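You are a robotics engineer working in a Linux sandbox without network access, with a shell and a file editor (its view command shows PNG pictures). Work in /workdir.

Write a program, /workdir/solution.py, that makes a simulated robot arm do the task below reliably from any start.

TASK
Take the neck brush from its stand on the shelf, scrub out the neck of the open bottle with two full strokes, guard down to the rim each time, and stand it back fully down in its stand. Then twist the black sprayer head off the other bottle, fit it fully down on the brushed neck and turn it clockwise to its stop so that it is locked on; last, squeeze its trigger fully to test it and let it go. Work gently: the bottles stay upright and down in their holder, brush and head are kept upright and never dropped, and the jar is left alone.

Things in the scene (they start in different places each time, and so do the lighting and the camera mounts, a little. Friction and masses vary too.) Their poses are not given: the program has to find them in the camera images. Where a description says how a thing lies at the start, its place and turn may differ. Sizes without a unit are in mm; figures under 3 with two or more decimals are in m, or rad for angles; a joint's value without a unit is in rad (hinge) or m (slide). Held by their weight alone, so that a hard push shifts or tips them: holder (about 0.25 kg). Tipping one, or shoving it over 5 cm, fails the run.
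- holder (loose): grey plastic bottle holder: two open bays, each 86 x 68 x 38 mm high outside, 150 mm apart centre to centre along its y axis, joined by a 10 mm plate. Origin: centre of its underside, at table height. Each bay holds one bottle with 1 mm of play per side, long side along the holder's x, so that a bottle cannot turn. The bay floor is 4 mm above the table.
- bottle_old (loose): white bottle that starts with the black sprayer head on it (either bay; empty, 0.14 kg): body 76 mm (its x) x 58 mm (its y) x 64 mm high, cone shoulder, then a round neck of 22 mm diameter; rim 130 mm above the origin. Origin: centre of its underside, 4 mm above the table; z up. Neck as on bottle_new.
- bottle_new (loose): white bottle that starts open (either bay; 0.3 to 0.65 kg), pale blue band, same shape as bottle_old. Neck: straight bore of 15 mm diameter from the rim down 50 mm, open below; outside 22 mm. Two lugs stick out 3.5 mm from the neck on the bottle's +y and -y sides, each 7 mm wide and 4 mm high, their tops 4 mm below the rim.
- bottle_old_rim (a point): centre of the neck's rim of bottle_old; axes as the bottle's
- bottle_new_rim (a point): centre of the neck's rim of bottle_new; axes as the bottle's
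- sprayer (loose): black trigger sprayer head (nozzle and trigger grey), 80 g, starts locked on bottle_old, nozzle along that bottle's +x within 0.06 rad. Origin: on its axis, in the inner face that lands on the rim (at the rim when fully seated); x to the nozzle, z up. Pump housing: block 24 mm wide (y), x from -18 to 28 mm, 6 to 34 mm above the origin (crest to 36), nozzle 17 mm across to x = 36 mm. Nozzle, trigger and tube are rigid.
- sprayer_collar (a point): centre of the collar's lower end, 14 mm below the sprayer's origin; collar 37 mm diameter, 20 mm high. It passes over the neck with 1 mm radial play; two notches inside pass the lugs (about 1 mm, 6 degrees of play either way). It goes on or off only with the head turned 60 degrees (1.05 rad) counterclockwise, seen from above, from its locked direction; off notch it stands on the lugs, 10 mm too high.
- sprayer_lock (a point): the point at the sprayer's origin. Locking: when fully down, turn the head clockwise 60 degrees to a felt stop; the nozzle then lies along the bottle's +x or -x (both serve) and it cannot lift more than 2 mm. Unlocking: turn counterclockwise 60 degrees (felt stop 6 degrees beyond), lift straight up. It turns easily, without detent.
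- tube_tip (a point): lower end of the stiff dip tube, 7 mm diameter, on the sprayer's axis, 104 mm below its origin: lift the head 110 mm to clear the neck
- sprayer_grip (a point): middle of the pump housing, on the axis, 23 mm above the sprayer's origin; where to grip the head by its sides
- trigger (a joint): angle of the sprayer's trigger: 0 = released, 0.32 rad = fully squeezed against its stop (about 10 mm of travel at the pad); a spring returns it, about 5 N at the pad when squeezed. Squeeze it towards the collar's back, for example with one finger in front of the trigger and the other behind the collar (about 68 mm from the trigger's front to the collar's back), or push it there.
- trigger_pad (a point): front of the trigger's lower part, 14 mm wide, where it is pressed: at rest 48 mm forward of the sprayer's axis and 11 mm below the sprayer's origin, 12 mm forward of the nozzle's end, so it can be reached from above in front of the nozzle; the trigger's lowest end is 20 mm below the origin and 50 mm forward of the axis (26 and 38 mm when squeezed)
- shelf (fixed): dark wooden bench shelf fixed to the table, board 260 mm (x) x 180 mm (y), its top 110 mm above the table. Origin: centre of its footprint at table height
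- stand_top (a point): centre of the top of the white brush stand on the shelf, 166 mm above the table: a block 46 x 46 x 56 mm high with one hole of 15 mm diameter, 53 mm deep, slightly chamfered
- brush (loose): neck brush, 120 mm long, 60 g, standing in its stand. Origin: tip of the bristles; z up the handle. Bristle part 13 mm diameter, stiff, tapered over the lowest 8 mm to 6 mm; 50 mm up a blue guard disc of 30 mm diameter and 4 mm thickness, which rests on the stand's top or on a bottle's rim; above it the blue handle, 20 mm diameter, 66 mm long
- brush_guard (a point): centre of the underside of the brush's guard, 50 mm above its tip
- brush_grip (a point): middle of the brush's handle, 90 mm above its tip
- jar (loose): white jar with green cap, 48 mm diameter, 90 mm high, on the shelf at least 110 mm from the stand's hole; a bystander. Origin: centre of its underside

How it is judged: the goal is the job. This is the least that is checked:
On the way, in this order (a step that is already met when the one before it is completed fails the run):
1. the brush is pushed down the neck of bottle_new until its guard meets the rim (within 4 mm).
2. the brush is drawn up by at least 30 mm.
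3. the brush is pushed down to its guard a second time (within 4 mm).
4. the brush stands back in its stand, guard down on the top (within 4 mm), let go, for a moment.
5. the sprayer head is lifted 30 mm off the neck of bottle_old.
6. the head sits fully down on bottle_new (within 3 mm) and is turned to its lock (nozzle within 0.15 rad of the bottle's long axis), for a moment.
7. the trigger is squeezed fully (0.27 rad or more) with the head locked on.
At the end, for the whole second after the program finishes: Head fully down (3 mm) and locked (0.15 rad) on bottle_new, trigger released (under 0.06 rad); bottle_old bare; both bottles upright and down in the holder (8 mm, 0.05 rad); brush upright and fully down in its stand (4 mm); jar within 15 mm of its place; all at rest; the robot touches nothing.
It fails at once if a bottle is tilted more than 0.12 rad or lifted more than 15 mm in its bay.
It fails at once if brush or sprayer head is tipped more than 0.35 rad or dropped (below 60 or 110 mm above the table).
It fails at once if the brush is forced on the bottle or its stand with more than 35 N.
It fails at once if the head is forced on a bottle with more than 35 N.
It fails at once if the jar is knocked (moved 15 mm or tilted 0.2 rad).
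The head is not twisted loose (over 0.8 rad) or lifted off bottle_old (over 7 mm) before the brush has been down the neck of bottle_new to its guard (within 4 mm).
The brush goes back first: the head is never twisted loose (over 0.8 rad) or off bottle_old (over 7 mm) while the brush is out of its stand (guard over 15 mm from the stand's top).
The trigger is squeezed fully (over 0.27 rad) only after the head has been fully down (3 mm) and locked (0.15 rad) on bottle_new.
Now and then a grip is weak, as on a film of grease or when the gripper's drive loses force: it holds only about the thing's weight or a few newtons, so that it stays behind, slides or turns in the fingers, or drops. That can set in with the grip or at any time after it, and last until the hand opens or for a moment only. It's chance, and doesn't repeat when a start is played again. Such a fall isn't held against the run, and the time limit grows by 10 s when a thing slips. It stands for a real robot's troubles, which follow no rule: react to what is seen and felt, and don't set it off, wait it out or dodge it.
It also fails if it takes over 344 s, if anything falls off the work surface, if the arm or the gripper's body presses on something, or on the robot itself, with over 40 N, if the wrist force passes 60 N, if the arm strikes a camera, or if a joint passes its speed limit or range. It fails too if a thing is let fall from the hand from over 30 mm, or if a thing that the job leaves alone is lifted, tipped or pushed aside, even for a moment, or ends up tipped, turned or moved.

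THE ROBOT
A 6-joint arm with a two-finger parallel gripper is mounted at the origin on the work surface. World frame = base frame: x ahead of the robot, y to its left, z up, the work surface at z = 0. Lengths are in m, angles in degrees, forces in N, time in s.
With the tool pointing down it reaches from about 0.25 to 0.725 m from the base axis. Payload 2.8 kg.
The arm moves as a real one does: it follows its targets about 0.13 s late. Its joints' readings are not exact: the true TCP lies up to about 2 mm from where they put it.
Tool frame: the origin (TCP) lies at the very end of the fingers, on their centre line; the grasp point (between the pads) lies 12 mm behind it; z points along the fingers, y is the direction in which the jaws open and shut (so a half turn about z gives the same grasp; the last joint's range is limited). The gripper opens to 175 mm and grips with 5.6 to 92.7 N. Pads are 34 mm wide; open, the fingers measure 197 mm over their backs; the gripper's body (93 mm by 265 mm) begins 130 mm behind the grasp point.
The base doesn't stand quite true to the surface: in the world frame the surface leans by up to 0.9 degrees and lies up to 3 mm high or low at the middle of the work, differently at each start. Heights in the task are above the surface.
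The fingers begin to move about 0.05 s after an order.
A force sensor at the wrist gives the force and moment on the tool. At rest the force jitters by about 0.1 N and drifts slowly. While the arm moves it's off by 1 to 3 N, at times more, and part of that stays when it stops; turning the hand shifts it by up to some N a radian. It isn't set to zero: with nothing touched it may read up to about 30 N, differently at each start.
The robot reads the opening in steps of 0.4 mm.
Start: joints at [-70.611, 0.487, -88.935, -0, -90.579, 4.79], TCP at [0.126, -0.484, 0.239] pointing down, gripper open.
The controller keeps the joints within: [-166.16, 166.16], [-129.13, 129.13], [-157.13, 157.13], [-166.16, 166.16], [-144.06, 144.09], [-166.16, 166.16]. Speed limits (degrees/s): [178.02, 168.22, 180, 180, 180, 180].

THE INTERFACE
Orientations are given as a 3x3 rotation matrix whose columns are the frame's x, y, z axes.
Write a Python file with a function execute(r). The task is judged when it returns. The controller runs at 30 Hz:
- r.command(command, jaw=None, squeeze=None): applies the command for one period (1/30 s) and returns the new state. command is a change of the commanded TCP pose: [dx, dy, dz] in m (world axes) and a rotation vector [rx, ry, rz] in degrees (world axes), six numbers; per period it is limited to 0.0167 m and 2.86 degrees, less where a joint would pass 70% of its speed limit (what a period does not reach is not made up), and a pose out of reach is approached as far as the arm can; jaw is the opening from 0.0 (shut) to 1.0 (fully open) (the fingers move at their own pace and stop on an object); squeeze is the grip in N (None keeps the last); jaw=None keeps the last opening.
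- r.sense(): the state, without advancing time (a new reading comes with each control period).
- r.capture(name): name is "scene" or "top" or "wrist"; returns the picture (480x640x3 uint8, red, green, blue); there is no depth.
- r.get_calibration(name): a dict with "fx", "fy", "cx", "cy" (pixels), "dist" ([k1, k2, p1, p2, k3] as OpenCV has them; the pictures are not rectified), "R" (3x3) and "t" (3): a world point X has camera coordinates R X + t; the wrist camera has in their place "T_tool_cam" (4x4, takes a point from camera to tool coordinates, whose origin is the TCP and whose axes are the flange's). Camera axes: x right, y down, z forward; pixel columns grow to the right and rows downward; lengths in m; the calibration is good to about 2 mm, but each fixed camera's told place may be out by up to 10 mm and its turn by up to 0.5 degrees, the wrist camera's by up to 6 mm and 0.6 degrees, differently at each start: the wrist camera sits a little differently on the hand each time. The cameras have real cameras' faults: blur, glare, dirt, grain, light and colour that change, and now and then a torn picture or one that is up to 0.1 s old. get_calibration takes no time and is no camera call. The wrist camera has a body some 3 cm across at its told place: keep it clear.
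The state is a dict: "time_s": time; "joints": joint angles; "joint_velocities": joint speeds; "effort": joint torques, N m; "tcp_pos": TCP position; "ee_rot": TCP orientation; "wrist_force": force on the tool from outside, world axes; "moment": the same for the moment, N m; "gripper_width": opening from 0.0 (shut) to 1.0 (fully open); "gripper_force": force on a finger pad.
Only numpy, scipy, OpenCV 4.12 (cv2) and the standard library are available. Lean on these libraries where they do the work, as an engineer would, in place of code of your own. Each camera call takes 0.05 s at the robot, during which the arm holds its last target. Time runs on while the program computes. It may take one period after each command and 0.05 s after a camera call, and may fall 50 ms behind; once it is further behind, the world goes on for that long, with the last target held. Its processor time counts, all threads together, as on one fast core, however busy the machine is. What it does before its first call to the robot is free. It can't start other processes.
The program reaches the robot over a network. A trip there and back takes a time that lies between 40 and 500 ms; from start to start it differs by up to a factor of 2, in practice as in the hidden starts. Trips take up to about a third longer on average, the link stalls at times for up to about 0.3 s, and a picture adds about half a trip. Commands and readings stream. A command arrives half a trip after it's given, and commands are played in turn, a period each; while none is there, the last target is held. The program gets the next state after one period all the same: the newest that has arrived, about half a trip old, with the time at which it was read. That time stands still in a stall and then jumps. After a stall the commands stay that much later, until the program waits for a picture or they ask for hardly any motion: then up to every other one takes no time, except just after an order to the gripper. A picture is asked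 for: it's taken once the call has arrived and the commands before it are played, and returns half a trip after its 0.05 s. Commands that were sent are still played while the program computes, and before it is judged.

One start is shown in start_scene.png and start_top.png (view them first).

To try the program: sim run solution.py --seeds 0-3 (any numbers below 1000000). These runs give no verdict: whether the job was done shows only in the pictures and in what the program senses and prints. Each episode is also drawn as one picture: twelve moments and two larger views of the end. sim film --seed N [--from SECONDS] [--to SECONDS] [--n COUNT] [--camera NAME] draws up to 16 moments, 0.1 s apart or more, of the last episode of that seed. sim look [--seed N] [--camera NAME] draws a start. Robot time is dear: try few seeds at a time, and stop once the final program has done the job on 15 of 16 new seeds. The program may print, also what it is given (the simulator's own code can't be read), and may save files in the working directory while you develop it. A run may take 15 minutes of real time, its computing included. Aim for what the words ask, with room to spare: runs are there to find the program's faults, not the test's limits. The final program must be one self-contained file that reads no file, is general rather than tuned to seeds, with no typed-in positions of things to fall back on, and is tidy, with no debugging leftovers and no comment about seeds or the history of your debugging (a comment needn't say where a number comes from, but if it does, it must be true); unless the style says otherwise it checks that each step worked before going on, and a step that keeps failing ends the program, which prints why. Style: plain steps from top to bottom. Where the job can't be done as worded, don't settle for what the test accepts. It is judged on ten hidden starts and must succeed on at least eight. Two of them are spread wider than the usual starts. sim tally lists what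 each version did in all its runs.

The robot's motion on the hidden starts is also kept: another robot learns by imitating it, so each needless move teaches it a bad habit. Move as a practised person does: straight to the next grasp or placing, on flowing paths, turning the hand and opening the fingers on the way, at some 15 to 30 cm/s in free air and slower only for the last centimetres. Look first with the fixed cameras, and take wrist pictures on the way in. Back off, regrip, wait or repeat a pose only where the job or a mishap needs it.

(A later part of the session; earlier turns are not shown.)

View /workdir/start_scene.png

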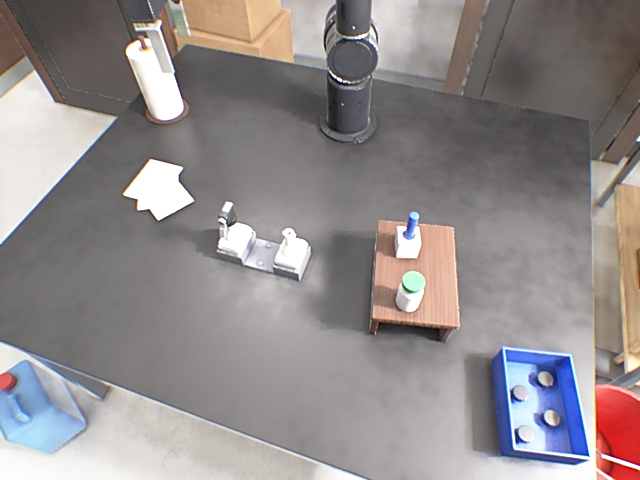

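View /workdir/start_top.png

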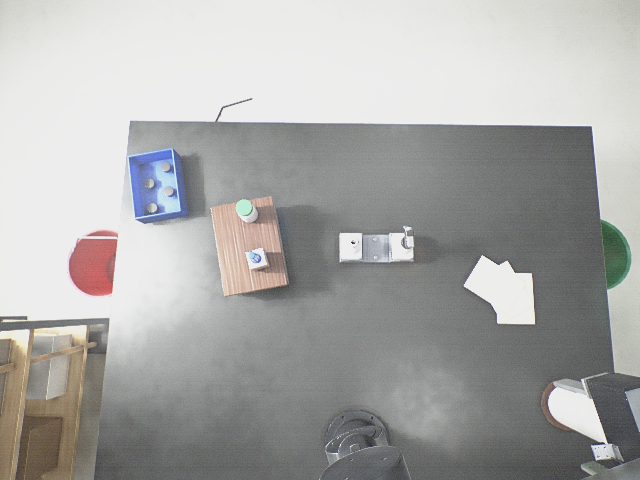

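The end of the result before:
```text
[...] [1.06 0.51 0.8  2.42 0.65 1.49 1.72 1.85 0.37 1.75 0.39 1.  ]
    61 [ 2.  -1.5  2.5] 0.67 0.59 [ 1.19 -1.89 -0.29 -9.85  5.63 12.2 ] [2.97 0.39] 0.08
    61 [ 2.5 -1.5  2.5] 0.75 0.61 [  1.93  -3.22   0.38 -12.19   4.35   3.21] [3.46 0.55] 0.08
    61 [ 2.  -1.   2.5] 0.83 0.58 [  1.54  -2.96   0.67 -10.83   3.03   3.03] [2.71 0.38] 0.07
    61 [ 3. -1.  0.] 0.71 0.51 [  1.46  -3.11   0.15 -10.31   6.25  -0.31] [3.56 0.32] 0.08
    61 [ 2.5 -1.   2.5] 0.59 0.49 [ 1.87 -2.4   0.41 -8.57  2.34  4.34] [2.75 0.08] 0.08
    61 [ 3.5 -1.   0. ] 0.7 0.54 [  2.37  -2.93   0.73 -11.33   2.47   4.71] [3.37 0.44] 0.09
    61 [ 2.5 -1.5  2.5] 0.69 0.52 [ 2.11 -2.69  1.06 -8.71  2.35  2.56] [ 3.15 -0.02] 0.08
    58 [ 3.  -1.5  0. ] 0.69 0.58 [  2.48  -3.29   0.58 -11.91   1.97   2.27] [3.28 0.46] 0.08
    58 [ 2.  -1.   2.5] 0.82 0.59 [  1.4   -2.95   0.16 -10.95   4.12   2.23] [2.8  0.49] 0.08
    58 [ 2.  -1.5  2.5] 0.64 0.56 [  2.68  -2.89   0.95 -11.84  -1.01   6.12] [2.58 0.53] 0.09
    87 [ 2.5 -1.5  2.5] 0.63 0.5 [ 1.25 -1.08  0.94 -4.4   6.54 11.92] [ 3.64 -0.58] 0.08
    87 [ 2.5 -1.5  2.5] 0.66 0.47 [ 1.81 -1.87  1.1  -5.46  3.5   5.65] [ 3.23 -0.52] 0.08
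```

```bash
cd /workdir; python3 plot.py 92820 6 38
```

View /workdir/m1.png

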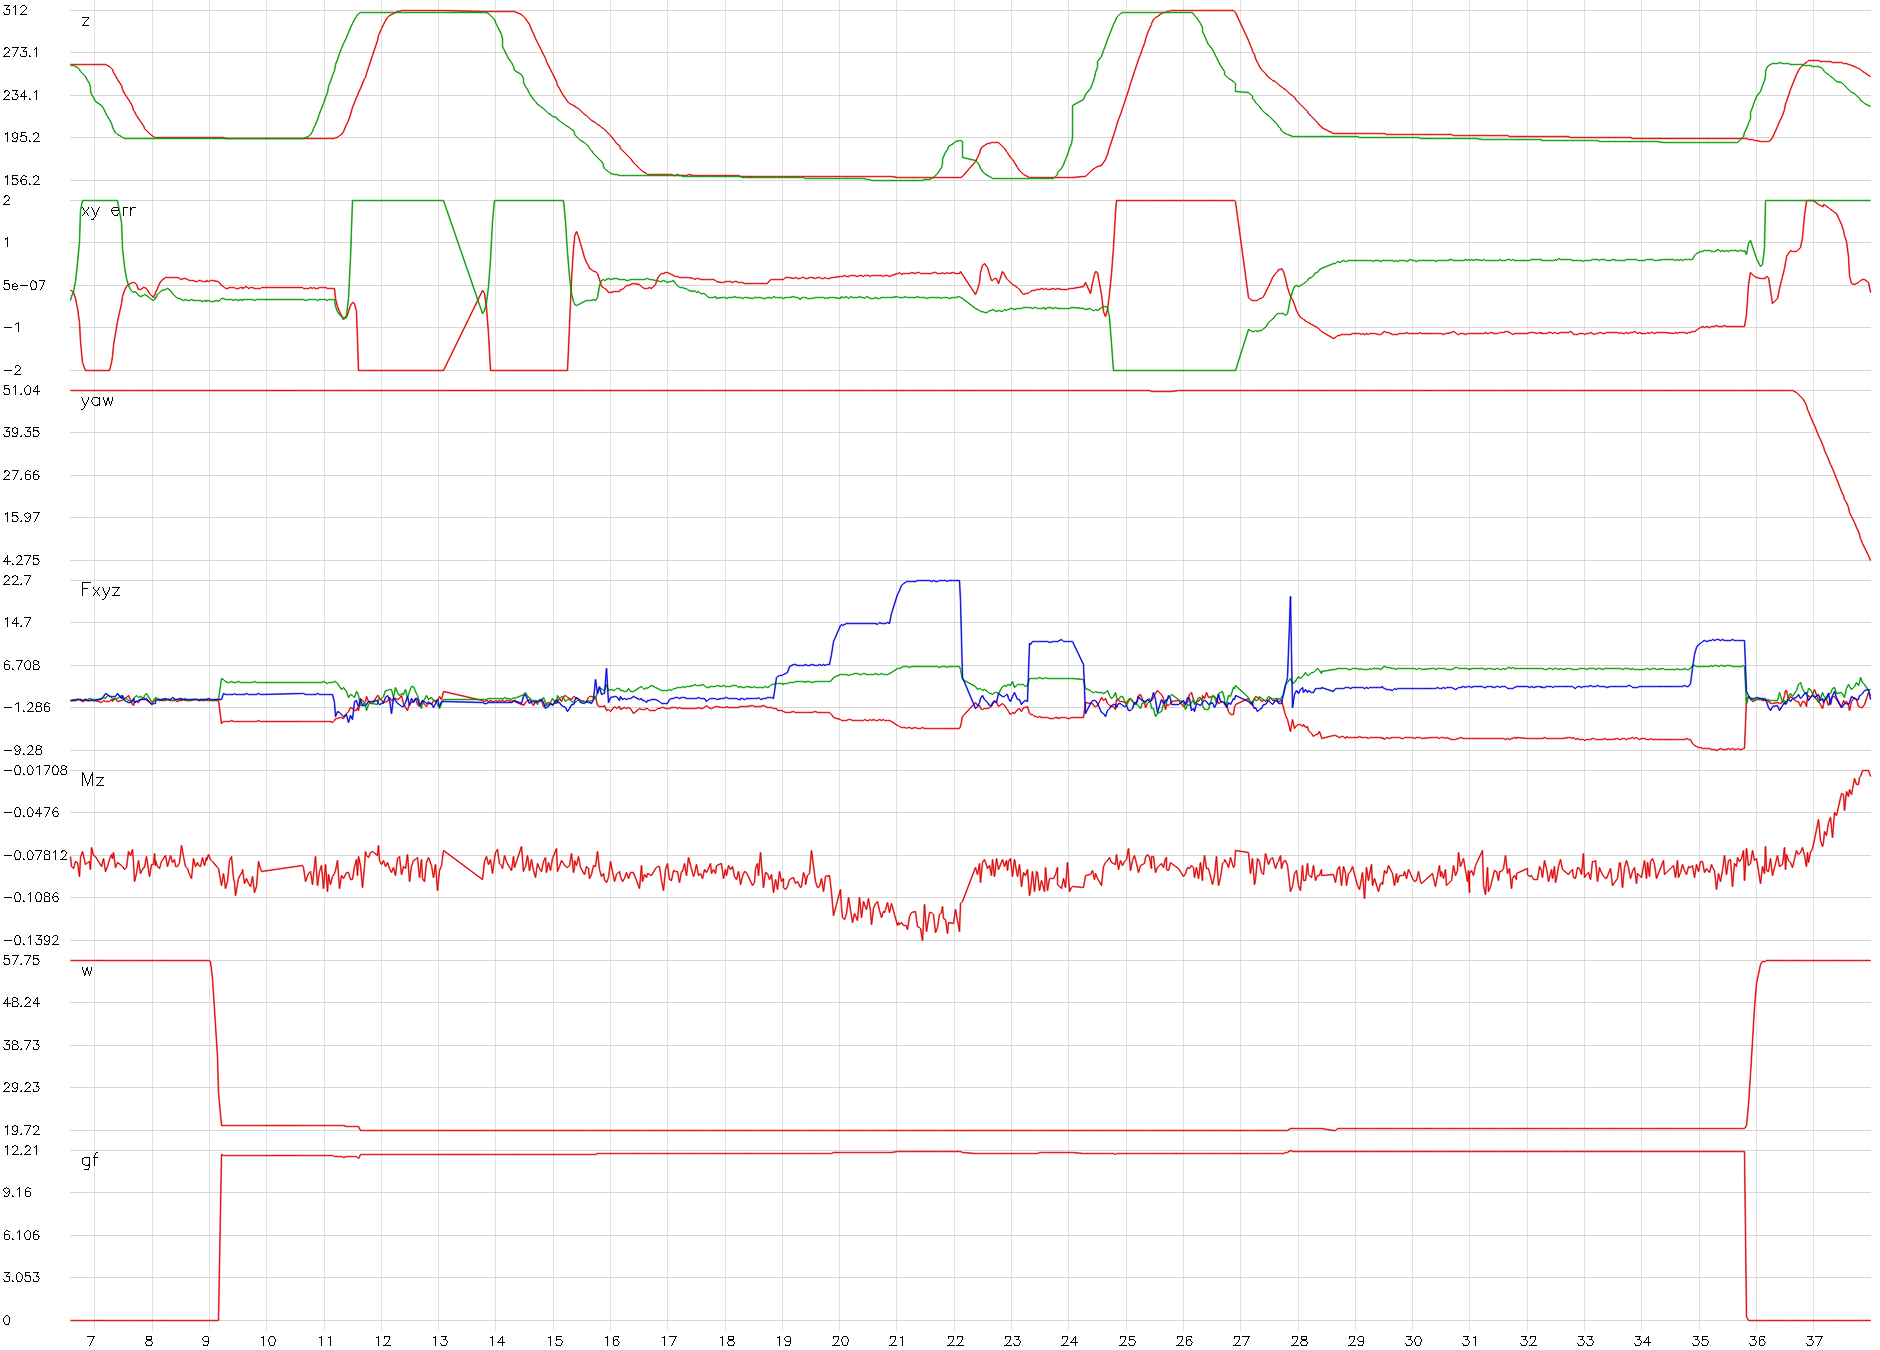

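```bash
cd /workdir; cat > solution.py <<'E'
"""Scrub the open bottle's neck, move the sprayer head onto it and test the trigger.

The fixed cameras say roughly where things are. The wrist camera, calibrated on
the edges of the robot's own fingers, places them on the way in, and the wrist
force confirms each contact. Grips are light, so that a thing that meets an
obstacle slides in the fingers before it is forced.

Lengths are in m and angles in rad. The hand always points down; its yaw is the
direction of the tool's x axis. The steps of the job are in execute(), at the end.
"""
from collections import deque, namedtuple

import cv2
import numpy as np
from scipy.ndimage import map_coordinates
from scipy.optimize import least_squares
from scipy.spatial.transform import Rotation

cv2.setNumThreads(1)

# Heights above the table.
SHOULDER = 0.068
RIM = 0.134
STAND = 0.166

# The things.
BAY_SPACING = 0.150
BRISTLES = 0.050            # the brush's tip below its guard
HANDLE_TOP = 0.070          # the handle's end above the guard's underside
HANDLE_WIDTH = 0.020
HOUSING_WIDTH = 0.024
COLLAR_TOP = 0.006          # above the head's origin
COLLAR_DEPTH = 0.014        # below it
TUBE = 0.104
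NOTCH_TURN = np.radians(60)

# The hand.
RATE = 30
MAX_OPENING = 0.175
OPENING = 0.058
SQUEEZE = 10.0
BRUSH_HOLD = 0.024          # fingertips above the guard's underside
HEAD_HOLD = 0.014           # fingertips above the head's origin
CARRY_HEIGHT = 0.31         # fingertips; the brush then clears the jar
FAST = 0.27
TRIES = 4

UP = np.array([0.0, 0.0, 1.0])

Shot = namedtuple("Shot", "image state")
Circle = namedtuple("Circle", "centre score")
Touch = namedtuple("Touch", "first rest")


class Failure(Exception):
    """The job cannot go on."""


class Slip(Exception):
    """The thing is not in the fingers as it should be and must be gripped again."""


def heading(yaw):
    return np.array([np.cos(yaw), np.sin(yaw), 0.0])


def bearing(vector):
    return np.arctan2(vector[1], vector[0])


def outward(yaw, place):
    """Of yaw and its half turn, the one that points away from the robot at place."""
    return bearing(place) + (yaw - bearing(place) + np.pi / 2) % np.pi - np.pi / 2


def at_height(point, z):
    return np.array([point[0], point[1], z])


def apart(a, b):
    return np.linalg.norm(a[:2] - b[:2])


def pose(rotation, position):
    matrix = np.eye(4)
    matrix[:3, :3], matrix[:3, 3] = rotation, position
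    return matrix


# ---------------------------------------------------------------- pictures

def intrinsics(cal):
    return np.array([[cal["fx"], 0, cal["cx"]], [0, cal["fy"], cal["cy"]], [0, 0, 1.0]])


def undistorted(image, cal):
    return cv2.undistort(image, intrinsics(cal), np.array(cal["dist"])).astype(np.float32)


def brightness(image):
    return image.mean(axis=2)


def not_blue(image):
    return image[..., 0] - image[..., 2]


class View:
    """An undistorted picture and the pose of the camera that took it."""

    def __init__(self, image, cal, camera_pose):
        self.image = image
        self.eye = camera_pose[:3, 3]
        self.matrix = intrinsics(cal) @ np.linalg.inv(camera_pose)[:3]

    def project(self, points):
        p = points @ self.matrix[:, :3].T + self.matrix[:, 3]
        return p[..., :2] / p[..., 2:]

    def plan(self, centre, half_x, half_y, step, yaw=0.0):
        """The picture redrawn on the level plane through centre, and each pixel's point."""
        rows, cols = round(half_x / step), round(half_y / step)
        down, across = step * heading(yaw), step * heading(yaw + np.pi / 2)
        corner = centre - rows * down - cols * across
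        to_picture = self.matrix @ np.vstack([np.c_[across, down, corner], [0, 0, 1]])
        image = cv2.warpPerspective(self.image, to_picture, (2 * cols + 1, 2 * rows + 1),
                                    flags=cv2.INTER_LINEAR | cv2.WARP_INVERSE_MAP,
                                    borderMode=cv2.BORDER_REPLICATE)
        i, j = np.indices(image.shape[:2])
        return image, corner + i[..., None] * down + j[..., None] * across


def peak(score):
    return np.unravel_index(score.argmax(), score.shape)


def in_reach(points):
    distance = np.linalg.norm(points[..., :2], axis=-1)
    return (distance > 0.22) & (distance < 0.78)


def match_holder(view, centre, half_x, half_y, yaws, step):
    """Best fit of two white bottles in a grey holder: score, centre and yaw."""
    image, points = view.plan(centre, half_x, half_y, step)
    white = image.min(axis=2)
    n = round(0.135 / step)
    grid = np.moveaxis(np.mgrid[-n:n + 1, -n:n + 1], 0, -1) * step
    points = points[n:-n, n:-n]
    reachable = in_reach(points)
    fits = []
    for yaw in yaws:
        x, y = abs(grid @ heading(yaw)[:2]), abs(grid @ heading(yaw + np.pi / 2)[:2])
        bottles = np.maximum(x - 0.038, abs(y - BAY_SPACING / 2) - 0.029)
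        holder = np.maximum(x - 0.043, y - 0.109)
        pattern = 2 * np.clip(0.5 - bottles / step, 0, 1) + np.clip(0.5 - holder / step, 0, 1)
        score = cv2.matchTemplate(white, pattern.astype(np.float32), cv2.TM_CCOEFF_NORMED)
        score *= reachable
        fits.append((score.max(), points[peak(score)], yaw))
    return max(fits, key=lambda fit: fit[0])


def spot_brush(views):
    """The small blue spot that all the views agree on: its strength and place."""
    votes = []
    for view in views:
        image, points = view.plan(np.array([0.4, 0, STAND + HANDLE_TOP / 2]), 0.4, 0.76, 0.004)
        blue = cv2.GaussianBlur(image[..., 2] - image[..., :2].max(axis=2), (0, 0), 1.75)
        spots = cv2.morphologyEx(blue, cv2.MORPH_TOPHAT, np.ones((13, 13), np.uint8))
        votes.append(cv2.GaussianBlur(cv2.dilate(spots, np.ones((7, 7), np.uint8)), (0, 0), 2))
    score = np.prod(votes, axis=0) ** (1 / len(votes)) * in_reach(points)
    return score.max(), points[peak(score)]


def find_circle(view, guess, radius, reach, shade, arc=np.ones_like):
    """A level circle, darker inside in the given shade, within reach of guess.

    arc weights the directions in which its edge shows. The score runs from 0 to 1.
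    """
    step = 0.0005
    half = reach + radius + 0.004
    image, points = view.plan(guess, half, half, step)
    image = cv2.GaussianBlur(shade(image), (0, 0), 1.2)
    radius = radius / step

    # Where do the gradients all round a ring point outwards?
    gx, gy = np.gradient(image)
    size = np.hypot(gx, gy) + 2.0
    n = round(radius) + 4
    x, y = np.mgrid[-n:n + 1, -n:n + 1]
    angle = np.arctan2(y, x)
    ring = np.exp(-0.5 * (np.hypot(x, y) - radius) ** 2) * arc(angle)
    ring /= ring.sum()
    score = (cv2.filter2D(gx / size, -1, ring * np.cos(angle))
             + cv2.filter2D(gy / size, -1, ring * np.sin(angle)))
    score[np.linalg.norm(points - guess, axis=2) > reach] = -1
    best = peak(score)

    # Refine on the edge as found along spokes.
    angle = np.linspace(-np.pi, np.pi, 48, endpoint=False)
    spokes = np.c_[np.cos(angle), np.sin(angle)][arc(angle) > 0]
    radii = radius + np.arange(-3.5, 3.6, 0.25)
    profiles = map_coordinates(image, np.moveaxis(best + spokes[:, None] * radii[:, None], -1, 0))
    slope = np.maximum(np.gradient(profiles, axis=1), 1e-3)
    edge = np.average(np.broadcast_to(radii, slope.shape), axis=1, weights=slope ** 4)
    weight = np.minimum(slope.max(axis=1) / np.median(slope.max(axis=1)), 1)
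    fit = least_squares(lambda q: np.r_[weight * (edge - radius - spokes @ q[:2] - q[2]), q[2]],
                        np.zeros(3), loss="cauchy", f_scale=0.4)
    return Circle(points[best] + np.r_[fit.x[:2] * step, 0], score[best])


def find_bore(view, guess, reach):
    return find_circle(view, guess, 0.007, reach, brightness)


def find_guard(view, guess, reach):
    """The brush's guard, by the side of it that the handle does not hide."""
    near = bearing(view.eye - guess)
    return find_circle(view, guess, 0.0146, reach, not_blue, lambda a: np.cos(a - near) > -0.2)


def find_collar(view, guess, reach, head_yaw):
    """The head's collar, by the arcs that show on both sides of the housing."""
    return find_circle(view, guess, 0.0187, reach, brightness,
                       lambda a: abs(np.sin(a - head_yaw)) > 0.74)


def patch_brightness(view, centre, half_x, half_y, yaw):
    return view.plan(centre, half_x, half_y, 0.001, yaw)[0].mean()


# ---------------------------------------------------------------- wrist camera

# Straight edges of one finger, from and to, in the tool frame; y counts from the pad's face.
FINGER_EDGES = np.array([
    [[16.6, 10.6, -6.0], [16.6, 11.6, -60.0]],      # back, lower half
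    [[16.6, 11.6, -60.0], [16.6, 12.8, -120.0]],    # back, upper half
    [[16.6, 4.0, 0.0], [16.6, 10.2, 0.0]],          # tip
    [[14.5, -0.15, -1.0], [-14.0, -0.15, -1.0]],    # pad, lower end
    [[-16.0, -0.1, -4.0], [-16.0, -0.1, -70.0]],    # pad, far side
    [[14.5, 2.85, -79.7], [-12.0, 2.85, -79.7]],    # pad, upper end
]) / 1000


class WristCamera:
    """The wrist camera; it learns where it sits from the open fingers in its pictures."""

    SHIFTS = np.mgrid[-8:8.1:0.5, -8:8.1:0.5, -5:5.1:2.5].reshape(3, -1).T / 1000
    SPREAD = np.array([0.003] * 3 + [0.005] * 3)

    def __init__(self, cal):
        self.cal = cal
        self.error = np.zeros(6)    # shift and turn away from the told mount
        self.votes = np.zeros(len(self.SHIFTS))
        self.shots = []

    def mount(self, error):
        told = np.array(self.cal["T_tool_cam"])
        return pose(Rotation.from_rotvec(error[3:]).as_matrix() @ told[:3, :3],
                    told[:3, 3] + error[:3])

    def view(self, shot):
        hand = pose(shot.state["ee_rot"], shot.state["tcp_pos"])
        return View(shot.image, self.cal, hand @ self.mount(self.error))

    def calibrate(self, shot):
        """Add a picture of the empty, open hand and fit the mount to all such pictures."""
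        self.shots.append(shot)
        self.votes += self.vote(shot)
        self.error = np.r_[self.SHIFTS[self.votes.argmax()], 0, 0, 0]
        for _ in range(2):
            found = zip(*map(self.measure_edges, self.shots))
            points, pixels, normals = map(np.concatenate, found)

            def misfit(error):
                offsets = View(None, self.cal, self.mount(error)).project(points) - pixels
                return np.r_[error / self.SPREAD, (offsets * normals).sum(axis=1) / 0.3]

            self.error = least_squares(misfit, self.error, x_scale=0.001, loss="soft_l1").x

    def edges(self, shot, error):
        """The hand's view, 12 points along each finger edge and each edge's picture normal."""
        view = View(shot.image, self.cal, self.mount(error))
        ends = FINGER_EDGES + [0, shot.state["gripper_width"] * MAX_OPENING / 2, 0]
        ends = np.r_[ends, ends * [1, -1, 1]]
        along = view.project(ends[:, 1]) - view.project(ends[:, 0])
        normals = along[:, ::-1] * [-1, 1] / np.linalg.norm(along, axis=1, keepdims=True)
        return view, np.linspace(ends[:, 0], ends[:, 1], 12, axis=1), normals

    @staticmethod
    def contrast(slopes):
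        """Colour slope across an edge, in thirds because what lies behind it changes."""
        thirds = slopes.reshape(*slopes.shape[:-2], 3, 4, 3).mean(axis=-2)
        return np.linalg.norm(thirds, axis=-1)

    def vote(self, shot):
        """How well the finger edges match the picture for each shift of the camera."""
        view, lines, normals = self.edges(shot, np.zeros(6))
        image = cv2.GaussianBlur(shot.image, (0, 0), 0.9)
        gx, gy = (cv2.Sobel(image, -1, *axis, scale=1 / 8) for axis in ((1, 0), (0, 1)))
        votes = 0
        for line, (nx, ny) in zip(lines, normals):
            pixels = view.project(line - self.SHIFTS[:, None]).astype(np.float32)
            slopes = cv2.remap(cv2.addWeighted(gx, nx, gy, ny, 0), pixels, None, cv2.INTER_LINEAR)
            contrast = self.contrast(slopes)
            votes += (contrast / (contrast + 6)).mean(axis=1)
        return votes

    def measure_edges(self, shot):
        """Each edge's middle, the pixel where it is seen and its normal, weighted by contrast."""
        view, lines, normals = self.edges(shot, self.error)
        image = cv2.GaussianBlur(shot.image, (0, 0), 0.6)
        offsets = np.linspace(-2.5, 2.5, 51)
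        pixels = view.project(lines)
        seen, weights = [], []
        for line, normal in zip(pixels, normals):
            across = (line + offsets[:, None, None] * normal).astype(np.float32)
            profiles = cv2.remap(image, across, None, cv2.INTER_CUBIC)
            contrast = self.contrast(np.gradient(profiles, offsets, axis=0)).mean(axis=1)
            offset = offsets[contrast.argmax()]
            seen.append(line[6] + offset * normal)
            weights.append(min(contrast.max() / 15, 1) * (abs(offset) < 2.3))
        return lines[:, 6], np.array(seen), normals * np.array(weights)[:, None]


class Survey:
    """Upright things on a slightly leaning table, fitted to their wrist camera sightings."""

    SPREAD = np.array([0.002, 0.007, 0.007])

    def __init__(self, camera, middle):
        self.camera = camera
        self.middle = middle
        self.table = np.zeros(3)    # height at the middle of the work, slope along x and y
        self.places = {}
        self.sightings = []

    def above(self, place, height, table):
        floor = table[0] + table[1:] @ (place - self.middle[:2])
        return np.r_[place - height * table[1:], floor + height]

    def point(self, name, height):
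        """The point on a thing's axis at a height above the table."""
        return self.above(self.places[name], height, self.table)

    def expect(self, name, point):
        """Say where a thing is thought to be; its earlier sightings no longer place it."""
        if name in self.places:
            self.places[f"{name} {len(self.places)}"] = self.places[name]
            former = list(self.places)[-1]
            self.sightings = [(former if s[0] == name else s[0], *s[1:]) for s in self.sightings]
        self.places[name] = point[:2].copy()

    def add(self, name, height, shot, circle):
        view = self.camera.view(shot)
        # Faint, far and slanting sightings count for less.
        slant = apart(view.eye, circle.centre) / (view.eye[2] - circle.centre[2])
        spread = (0.3 + slant ** 2) / circle.score ** 2
        self.sightings.append((name, height, shot, view.project(circle.centre), spread))
        views = [self.camera.view(s[2]) for s in self.sightings]
        names = sorted({s[0] for s in self.sightings})

        def misfit(q):
            places = dict(zip(names, q[3:].reshape(-1, 2)))
            offsets = [(v.project(self.above(places[n], h, q[:3])) - pixel) / s
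                       for v, (n, h, _, pixel, s) in zip(views, self.sightings)]
            return np.concatenate([q[:3] / self.SPREAD, *offsets])

        start = np.concatenate([self.table, *(self.places[n] for n in names)])
        q = least_squares(misfit, start, x_scale=0.001, loss="soft_l1", f_scale=2).x
        self.table = q[:3]
        self.places.update(zip(names, q[3:].reshape(-1, 2)))


# ---------------------------------------------------------------- arm

class Arm:
    """Smooth moves, grips and touches over a link whose readings come late."""

    def __init__(self, robot):
        self.robot = robot
        self.cal = robot.get_calibration("wrist")
        self.state = robot.sense()
        self.recent = deque([self.state], maxlen=6)
        self.target = np.r_[self.state["tcp_pos"], bearing(self.state["ee_rot"][:, 0])]
        self.velocity = np.zeros(4)
        self.lags = []
        self.free_force = self.state["wrist_force"][2]
        self.held = None            # width of the thing in the fingers

    @property
    def pos(self):
        return self.target[:3]

    @property
    def yaw(self):
        return self.target[3]

    @property
    def width(self):
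        return self.state["gripper_width"] * MAX_OPENING

    @property
    def lag(self):
        """Seconds from a command to the reading that shows it done."""
        return max(np.median(self.lags[-90:]), 0.25)

    def pushed(self, force=3.0):
        return self.state["wrist_force"][2] - self.free_force > force

    def bumped(self):
        """Pushed up by more than the sensor errs while the arm moves."""
        return self.pushed(6.0)

    def twist(self):
        return np.mean([state["moment"][2] for state in self.recent])

    def step(self, target, opening=None, squeeze=None):
        self.velocity, self.target = target - self.target, target
        self.state = self.robot.command([*self.velocity[:3], 0, 0, np.degrees(self.velocity[3])],
                                        jaw=None if opening is None else opening / MAX_OPENING,
                                        squeeze=squeeze)
        self.recent.append(self.state)

    def brake(self):
        periods = int(np.linalg.norm(self.velocity * [1, 1, 1, 0.15]) * RATE / 0.04)
        for velocity in np.linspace(self.velocity, 0, periods + 2)[1:-1]:
            self.step(self.target + velocity)

    def check_grip(self):
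        if self.held and self.width < self.held / 2:
            self.brake()
            raise Slip("it slid out of the fingers")

    def hold(self, seconds, opening=None, squeeze=None):
        for _ in range(round(seconds * RATE)):
            self.step(self.target, opening, squeeze)
            self.check_grip()

    def settle(self, extra=0.15, until=lambda: False):
        """Stand still until the readings have caught up with the commands."""
        end = self.state["time_s"] + self.lag + extra
        while self.state["time_s"] < end and not until():
            self.hold(1 / RATE)

    def move(self, *legs, opening=None, until=lambda: False, ease=0.4):
        """Flow through legs of (point, speed) or (point, speed, yaw); False if cut short."""
        corners, times = [self.target], [0.0]
        for point, speed, *yaw in legs:
            corners.append(np.r_[point, yaw or corners[-1][3]])
            change = corners[-1] - corners[-2]
            times.append(times[-1] + max(np.linalg.norm(change[:3]) / speed,
                                         abs(change[3]) / 1.2, 1 / RATE))
        window = np.hanning(round(ease * RATE) + 2)[1:-1]
        clock = np.arange(2 - len(window), int(times[-1] * RATE) + len(window) + 1) / RATE
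        path = np.transpose([np.convolve(np.interp(clock, times, axis), window / window.sum(),
                                         "valid") for axis in np.transpose(corners)])
        for i, target in enumerate(path):
            self.step(target, opening)
            passed = np.linalg.norm(path[:i + 1, :3] - self.state["tcp_pos"], axis=1).argmin()
            if passed > len(window) and np.linalg.norm(self.velocity[:3]) * RATE > 0.2:
                self.lags.append((i - passed) / RATE)
            self.check_grip()
            if until():
                self.brake()
                return False
        return True

    def picture(self):
        """A wrist picture, taken at rest in free air."""
        self.hold(0.2)
        image = self.robot.capture("wrist")
        self.state = self.robot.sense()
        self.free_force = self.state["wrist_force"][2]
        self.check_grip()
        return Shot(undistorted(image, self.cal), self.state)

    def grip(self, width):
        """Close on a thing of the given width and see that it is held."""
        def firm():
            return self.state["gripper_force"] > 0.7 * SQUEEZE and abs(self.width - width) < 0.002

        self.hold(0.1)
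        self.hold(0.1, opening=0.0, squeeze=SQUEEZE)
        self.settle(0.7, until=firm)
        if not firm():
            raise Slip(f"the grip is {self.state['gripper_force']:.1f} N "
                       f"at {self.width * 1000:.1f} mm")
        self.held = width

    def release(self, opening=OPENING):
        self.held = None
        self.hold(0.2, opening=opening)

    def press(self, *legs, beyond):
        """Follow legs down to where contact is expected, and creep on by up to beyond.

        Returns the hand's height at first contact and at rest, or None if nothing was met.
        """
        legs = list(legs)
        goal = legs[-1][0] - 0.0006 * UP
        legs[-1] = (goal, *legs[-1][1:])
        heights = []

        def felt(force):
            heights.append(self.state["tcp_pos"][2]) if self.pushed(force) else heights.clear()
            return len(heights) >= 2

        while not self.move(*legs, until=lambda: felt(6.0)):
            self.settle(until=lambda: not felt(3.0))
            if heights:
                break
            legs = [leg for leg in legs if leg[0][2] < self.pos[2]] or legs[-1:]
        else:
            self.settle(0.2, until=lambda: felt(3.0))
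            if not heights:
                self.move((goal - beyond * UP, 0.0012 / self.lag), until=lambda: felt(3.0),
                          ease=0.1)
                self.settle(until=lambda: felt(3.0))
        return Touch(heights[0], self.state["tcp_pos"][2]) if heights else None


# ---------------------------------------------------------------- looking

def look_from_afar(robot):
    """Rough places of the brush, the open bottle and the one with the head."""
    for _ in range(TRIES):
        views = []
        for name in ("top", "scene"):
            cal = robot.get_calibration(name)
            views.append(View(undistorted(robot.capture(name), cal), cal,
                              np.linalg.inv(pose(cal["R"], cal["t"]))))
        top = views[0]
        _, centre, yaw = match_holder(top, np.array([0.45, 0, SHOULDER]), 0.45, 0.8,
                                      np.radians(np.arange(-90, 90, 10)), 0.008)
        match, centre, yaw = match_holder(top, centre, 0.155, 0.155,
                                          yaw + np.radians(np.arange(-8, 9, 2)), 0.003)
        blue, brush = spot_brush(views)

        # The head darkens the middle of its bottle.
        necks = [centre + side * BAY_SPACING / 2 * heading(yaw + np.pi / 2) for side in (1, -1)]
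        light = [patch_brightness(top, at_height(neck, 0.11), 0.02, 0.016, yaw) for neck in necks]
        old, new = (necks[i] for i in np.argsort(light))
        if match > 0.5 and blue > 25 and np.ptp(light) > 0.04 * max(light):
            return brush, new, old
    raise Failure("the fixed cameras do not show the holder and the brush clearly")


def sight(arm, survey, name, height, finder, reach, shot=None, doubt=0.003):
    """Place a thing with the wrist camera; False if it is not there.

    A sighting further than doubt from where the thing was expected needs a second picture.
    """
    expected = previous = survey.point(name, height)
    for _ in range(3):
        shot = shot or arm.picture()
        circle = finder(survey.camera.view(shot), expected, reach)
        if circle.score > 0.45:
            if apart(circle.centre, expected) < doubt or apart(circle.centre, previous) < 0.001:
                survey.add(name, height, shot, circle)
                return True
            previous = circle.centre
        shot = None
    return False


def look_on_the_way(arm, brush, new, old):
    """Swing towards the brush and take one picture of it and the open bottle."""
    middle = (brush + new) / 2
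    yaw = outward(bearing(brush - new) + np.pi / 2, middle)
    lookout = at_height(middle - 0.07 * heading(yaw), max(0.29, 0.6 * apart(brush, new)))
    halfway = (arm.pos + lookout) / 2
    halfway[:2] *= max(1, 0.36 / np.linalg.norm(halfway[:2]))
    arm.move((halfway, 0.3, (arm.yaw + yaw) / 2), (lookout, 0.3, yaw), opening=OPENING)

    shot = arm.picture()
    survey = Survey(WristCamera(arm.cal), middle)
    survey.camera.calibrate(shot)
    for name, point in (("brush", brush), ("new", new), ("head", old)):
        survey.expect(name, point)
    if not sight(arm, survey, "brush", STAND + 0.002, find_guard, 0.035, shot, doubt=0.035):
        raise Failure("the wrist camera does not see the brush")
    bore = find_bore(survey.camera.view(shot), survey.point("new", RIM), 0.025)
    if bore.score > 0.6:
        survey.add("new", RIM, shot, bore)
    return survey


def look_at_neck(arm, survey, *way, height):
    """Follow way to just short of the open bottle, with a thing in hand, and place its bore."""
    neck = survey.point("new", RIM)
    sideways = heading(arm.yaw + np.pi / 2)
    sideways *= np.sign(sideways @ (arm.pos - neck)) or 1
    arm.move(*way, (at_height(neck + 0.07 * sideways - 0.01 * heading(arm.yaw), height), FAST))
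    known = any(s[0] == "new" for s in survey.sightings)
    reach, doubt = (0.01, 0.003) if known else (0.025, 0.025)
    if not sight(arm, survey, "new", RIM, find_bore, reach, doubt=doubt):
        raise Failure("the wrist camera does not see the open neck")


# ---------------------------------------------------------------- brush

def take_brush(arm, survey, seat):
    """Look at the brush, which stands with its guard at height seat, and grip its handle."""
    arm.move((survey.point("brush", seat + HANDLE_TOP + 0.025), FAST), opening=OPENING)
    shot = arm.picture()
    survey.camera.calibrate(shot)
    if not sight(arm, survey, "brush", seat + 0.002, find_guard, 0.012, shot):
        raise Failure("the brush does not stand where it should; it may have fallen")
    grip = survey.point("brush", seat + BRUSH_HOLD)
    if not arm.move((grip + 0.05 * UP, 0.1), (grip, 0.1), until=arm.bumped):
        raise Slip("the fingers ran into it")
    arm.grip(HANDLE_WIDTH)


def lower_brush(arm, down, *way):
    """Follow way, then lower the brush into a hole until the hand would be at down."""
    return arm.press(*way, (down + (BRISTLES + 0.035) * UP, 0.2),
                     (down + (BRISTLES + 0.004) * UP, 0.12),
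                     (down + (BRISTLES - 0.010) * UP, 0.016 / arm.lag),
                     (down + 0.004 * UP, 0.07), (down, 0.02), beyond=0.005)


def missed_hole(touch, down):
    return touch is not None and touch.first > down[2] + BRISTLES - 0.005


def check_guard_down(touch, down):
    if touch is None:
        raise Slip("it gave way in the fingers")
    if abs(touch.first - down[2]) > 0.005:
        raise Slip(f"its guard met the rim {(touch.first - down[2]) * 1000:.0f} mm early")


def scrub_neck(arm, survey):
    """Take the brush, make two full strokes in the open neck and stand it back."""
    hole = None
    seat, strokes = STAND, 0
    for _ in range(TRIES + 1):
        try:
            take_brush(arm, survey, seat)
            bottom = arm.pos.copy()
            if seat == STAND:
                hole = arm.pos.copy()
                look_at_neck(arm, survey, (at_height(hole, CARRY_HEIGHT), 0.17),
                             height=CARRY_HEIGHT)
                bottom = survey.point("new", RIM + BRUSH_HOLD)
                seat = RIM
                survey.expect("brush", bottom)
                touch = lower_brush(arm, bottom)
                if missed_hole(touch, bottom):
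                    raise Failure("the brush does not go into the neck")
                check_guard_down(touch, bottom)
                print("DBG rim", (touch.first - bottom[2]) * 1000)
                bottom[2], strokes = touch.rest, 1
            while strokes < 2:
                arm.move((bottom + 0.043 * UP, 0.12), ease=0.25)
                check_guard_down(arm.press((bottom + 0.003 * UP, 0.1), (bottom, 0.02),
                                           beyond=0.004), bottom)
                strokes += 1
            print("Neck scrubbed with two strokes.")

            arm.move((at_height(bottom, CARRY_HEIGHT), 0.17), (at_height(hole, CARRY_HEIGHT), FAST))
            touch = lower_brush(arm, hole)
            if missed_hole(touch, hole):
                raise Failure("the brush does not go into its stand")
            print("DBG stand", touch and (touch.first - hole[2]) * 1000)
            arm.release()
            print("Brush back in its stand.")
            return
        except Slip as slip:
            print(f"Gripping the brush again: {slip}.")
            arm.release()
            arm.move((at_height(arm.pos, max(arm.pos[2], seat + HANDLE_TOP + 0.025)), 0.15))
    raise Failure("the brush keeps slipping")


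# ---------------------------------------------------------------- head

def look_at_head(arm, survey):
    """Come over from the stand, look down on the head; the holder's yaw and the nozzle's."""
    head, neck = survey.point("head", RIM), survey.point("new", RIM)
    yaw = outward(bearing(neck - head) + np.pi / 2, head)
    arm.move((at_height(arm.pos, STAND + HANDLE_TOP + 0.035), 0.17),
             (head - 0.06 * heading(yaw) + 0.095 * UP, FAST, yaw))
    shot = arm.picture()
    survey.camera.calibrate(shot)
    survey.expect("new", neck)
    if not sight(arm, survey, "new", RIM, find_bore, 0.01, shot):
        print("DBG no bore")
    if not sight(arm, survey, "head", RIM, lambda *a: find_collar(*a, yaw), 0.025, shot, 0.025):
        raise Failure("the wrist camera does not see the head")
    head, neck = survey.point("head", RIM), survey.point("new", RIM)
    print("DBG spacing", apart(head, neck) * 1000)
    if abs(apart(head, neck) - BAY_SPACING) > 0.005:
        raise Failure("the head and the open neck are not a bay apart")
    yaw = outward(bearing(neck - head) + np.pi / 2, head)

    # The housing reaches further over the white bottle on the nozzle's side.
    view = survey.camera.view(shot)
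    light = [patch_brightness(view, head + 0.016 * UP + side * 0.025 * heading(yaw),
                              0.003, 0.013, yaw) for side in (1, -1)]
    print("DBG nozzle", light)
    return yaw, yaw + np.pi * np.argmin(light)


def move_head(arm, survey, yaw):
    grip = survey.point("head", RIM + HEAD_HOLD)
    arm.move((grip + 0.04 * UP, 0.15, yaw), (grip, 0.08), until=arm.bumped)
    free_twist = arm.twist()
    arm.grip(HOUSING_WIDTH)
    arm.move((grip, 0.1, yaw + NOTCH_TURN + 0.03))
    seat = survey.point("new", RIM + HEAD_HOLD)
    clear = (TUBE + 0.026) * UP
    arm.move((grip + 0.01 * UP, 0.025), (grip + clear, 0.15), (seat + clear, 0.2, yaw + NOTCH_TURN))
    slow = 0.008 / arm.lag
    touch = arm.press((seat + (TUBE + 0.003) * UP, 0.1), (seat + (TUBE - 0.005) * UP, slow),
                      (seat + (COLLAR_DEPTH + 0.004) * UP, 0.08), (seat, slow), beyond=0.012)
    print("DBG seat", touch and (touch.first - seat[2]) * 1000)
    if touch is None or abs(touch.first - seat[2]) > 0.004:
        raise Failure("not seated")
    seat[2] = touch.rest + 0.0003
    for beyond in (0.04, 0.07, 0.10, 0.13):
        arm.move((seat, 0.1), (seat, 0.1, yaw - beyond))
        arm.settle()
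        print("DBG twist", beyond, arm.twist() - free_twist)
        if arm.twist() - free_twist > 0.035:
            return
    raise Failure("no stop")


def test_trigger(arm, survey, nozzle):
    """Squeeze between trigger and collar, the hand following so that the bottle stays still."""
    origin = survey.point("new", RIM - 0.015)
    start, end = (origin + offset * heading(nozzle) for offset in (0.0152, 0.0092))
    yaw = outward(nozzle, origin)
    yaw += np.pi / 2 if bearing(origin) - yaw > 1 else -np.pi / 2
    wide = 0.086
    arm.release(wide)
    over = start + 0.066 * UP
    arm.move((at_height(arm.pos, over[2]), 0.12), (over, 0.1, yaw), (start, 0.08), until=arm.bumped)
    for _ in range(TRIES):
        for share in np.linspace(0, 1, 24):
            follow = np.clip((share - 0.3) / 0.5, 0, 1)
            arm.step(np.r_[start + follow * (end - start), yaw], 0.078 - 0.026 * share, 14.0)
        arm.settle(0.3, until=lambda: arm.width < 0.0566 and arm.state["gripper_force"] > 10)
        squeezed = arm.width
        print("DBG trigger", squeezed * 1000)
        arm.move((start, 0.03), opening=wide, ease=0.2)
        if 0.053 < squeezed < 0.0566:
            arm.move((start + 0.09 * UP, 0.15))
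            return
    raise Failure("the trigger does not go to its stop")


def execute(r):
    try:
        brush, new, old = look_from_afar(r)
        arm = Arm(r)
        survey = look_on_the_way(arm, brush, new, old)
        scrub_neck(arm, survey)
        yaw, nozzle = look_at_head(arm, survey)
        move_head(arm, survey, yaw)
        test_trigger(arm, survey, nozzle)
        print("DBG", arm.lag, survey.camera.error * 1000, survey.table * 1000)
        print("Done.")
    except Failure as why:
        print(f"Stopped: {why}.")
E
cat > v6.py <<'E'
import pickle,glob,time
from solution import *
class F:
    def __init__(s,D): s.D=D
    def get_calibration(s,n): return s.D[n][0]
    def capture(s,n): return s.D[n][1]
import solution
pb=solution.patch_brightness
def spy(*a):
    v=pb(*a); print(round(float(v)),end=' '); return v
solution.patch_brightness=spy
np.set_printoptions(precision=3,suppress=True)
for f in sorted(glob.glob('d/f_*')):
    t=time.time(); print(f,look_from_afar(F(pickle.load(open(f,'rb')))),round(time.time()-t,2))
E
python3 v6.py; cat solution.py rec.py > t.py; sim run t.py --seeds 0-3
```

```text
203 147 d/f_105850.pkl (array([0.604, 0.184, 0.201]), array([ 0.53 , -0.067,  0.068]), array([ 0.488, -0.211,  0.068])) 0.04
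138 176 d/f_110755.pkl (array([0.54 , 0.336, 0.201]), array([ 0.568, -0.237,  0.068]), array([ 0.588, -0.089,  0.068])) 0.03
224 182 d/f_113129.pkl (array([0.572, 0.284, 0.201]), array([ 0.525, -0.014,  0.068]), array([ 0.551, -0.162,  0.068])) 0.03
222 201 d/f_114174.pkl (array([0.476, 0.22 , 0.201]), array([ 0.615, -0.038,  0.068]), array([ 0.573, -0.182,  0.068])) 0.03
154 201 d/f_119161.pkl (array([0.408, 0.332, 0.201]), array([ 0.567, -0.011,  0.068]), array([0.525, 0.133, 0.068])) 0.03
203 151 d/f_52820.pkl (array([0.46 , 0.46 , 0.201]), array([ 0.615, -0.029,  0.068]), array([ 0.573, -0.173,  0.068])) 0.04
201 152 d/f_61695.pkl (array([0.464, 0.212, 0.201]), array([ 0.554, -0.025,  0.068]), array([ 0.58 , -0.173,  0.068])) 0.03
223 177 d/f_70832.pkl (array([0.504, 0.364, 0.201]), array([ 0.517, -0.084,  0.068]), array([ 0.485, -0.23 ,  0.068])) 0.03
189 216 d/f_75757.pkl (array([0.5  , 0.244, 0.201]), array([ 0.506, -0.187,  0.068]), array([ 0.516, -0.037,  0.068])) 0.03
158 190 d/f_78372.pkl (array([0.56 , 0.312, 0.201]), array([ 0.515, -0.108,  0.068]), array([0.551, 0.038, 0.068])) 0.03
159 193 d/f_80434.pkl (array([0.424, 0.348, 0.201]), array([ 0.644, -0.14 ,  0.068]), array([0.608, 0.006, 0.068])) 0.03
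200 142 d/f_90688.pkl (array([0.544, 0.388, 0.201]), array([ 0.623, -0.058,  0.068]), array([ 0.591, -0.204,  0.068])) 0.03
216 172 d/f_92820.pkl (array([0.468, 0.224, 0.201]), array([ 0.566, -0.097,  0.068]), array([ 0.52 , -0.239,  0.068])) 0.03
216 163 d/f_94639.pkl (array([0.472, 0.2  , 0.201]), array([ 0.591, -0.054,  0.068]), array([ 0.565, -0.202,  0.068])) 0.04
180 203 d/f_98053.pkl (array([0.452, 0.288, 0.201]), array([ 0.548, -0.155,  0.068]), array([ 0.538, -0.005,  0.068])) 0.04
180 213 d/f_99276.pkl (array([0.4  , 0.28 , 0.201]), array([ 0.469, -0.178,  0.068]), array([ 0.489, -0.03 ,  0.068])) 0.04
seed 0: ran (48.53 s, 0.28 s of it while the program computed)
  peaks (forces smoothed over 0.04 s; joint_speed as a share of its limit): {'wrist_N': 17.76, 'joint_speed': 0.38}
  printed:
    key 92820
    DBG rim -0.20889052078684744
    Neck scrubbed with two strokes.
    DBG stand 1.157221594232788
    Brush back in its stand.
    DBG spacing 150.35640040586784
    DBG nozzle [np.float32(159.0951), np.float32(230.2936)]
    DBG seat 1.3801805414146995
    DBG twist 0.04 0.022312137853039038
    DBG twist 0.07 0.04560980968511037
    DBG trigger 55.28295415571052
    DBG 0.6 [  2.1   -2.78   0.14 -10.64   2.24   3.93] [ 2.11 -1.34  3.77]
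    Done.
seed 1: ran (49.86 s, 0.41 s of it while the program computed)
  peaks (forces smoothed over 0.04 s; joint_speed as a share of its limit): {'wrist_N': 12.14, 'joint_speed': 0.38}
  printed:
    key 119161
    Gripping the brush again: it slid out of the fingers.
    DBG rim 0.7752414268001884
    Neck scrubbed with two strokes.
    DBG stand 0.5792960051055895
    Brush back in its stand.
    DBG spacing 149.47273156501717
    DBG nozzle [np.float32(131.9999), np.float32(114.42902)]
    DBG seat 0.8750701302581987
    DBG twist 0.04 0.047253250311411116
    DBG trigger 52.113867611752596
    DBG trigger 52.113867611752596
    DBG trigger 52.113867611752596
    DBG trigger 52.113867611752596
    Stopped: the trigger does not go to its stop.
seed 2: ran (47.47 s, 0.28 s of it while the program computed)
  peaks (forces smoothed over 0.04 s; joint_speed as a share of its limit): {'wrist_N': 17.51, 'joint_speed': 0.38}
  printed:
    key 78372
    DBG rim -0.2019002329637365
    Neck scrubbed with two strokes.
    DBG stand 1.0110129628116138
    Brush back in its stand.
    DBG spacing 148.2015619643094
    DBG nozzle [np.float32(152.71736), np.float32(157.67061)]
    DBG seat 2.0936700324510618
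    DBG twist 0.04 0.056689239299123166
    DBG trigger 52.113867611752596
    DBG trigger 52.113867611752596
    DBG trigger 52.113867611752596
    DBG trigger 52.113867611752596
    Stopped: the trigger does not go to its stop.
seed 3: ran (48.67 s, 0.27 s of it while the program computed)
  peaks (forces smoothed over 0.04 s; joint_speed as a share of its limit): {'wrist_N': 10.77, 'joint_speed': 0.38}
  printed:
    key 98053
    DBG rim 0.8709873645623978
    Neck scrubbed with two strokes.
    DBG stand 0.5076333995696902
    Brush back in its stand.
    DBG spacing 147.8204917529674
    DBG nozzle [np.float32(136.32898), np.float32(178.39172)]
    DBG seat 0.41806016928389034
    DBG twist 0.04 0.03186143788517208
    DBG twist 0.07 0.06935850351938888
    DBG trigger 55.63507488281696
    DBG 0.6666666666666666 [-1.74 -0.6   0.98 -4.98  4.5  -1.21] [-2.26 -0.34  1.94]
    Done.
seed 0 drawn, picture: /workdir/pics/film_28_0.png
seed 1 drawn, picture: /workdir/pics/film_28_1.png
seed 2 drawn, picture: /workdir/pics/film_28_2.png
seed 3 drawn, picture: /workdir/pics/film_28_3.png
4 run
```

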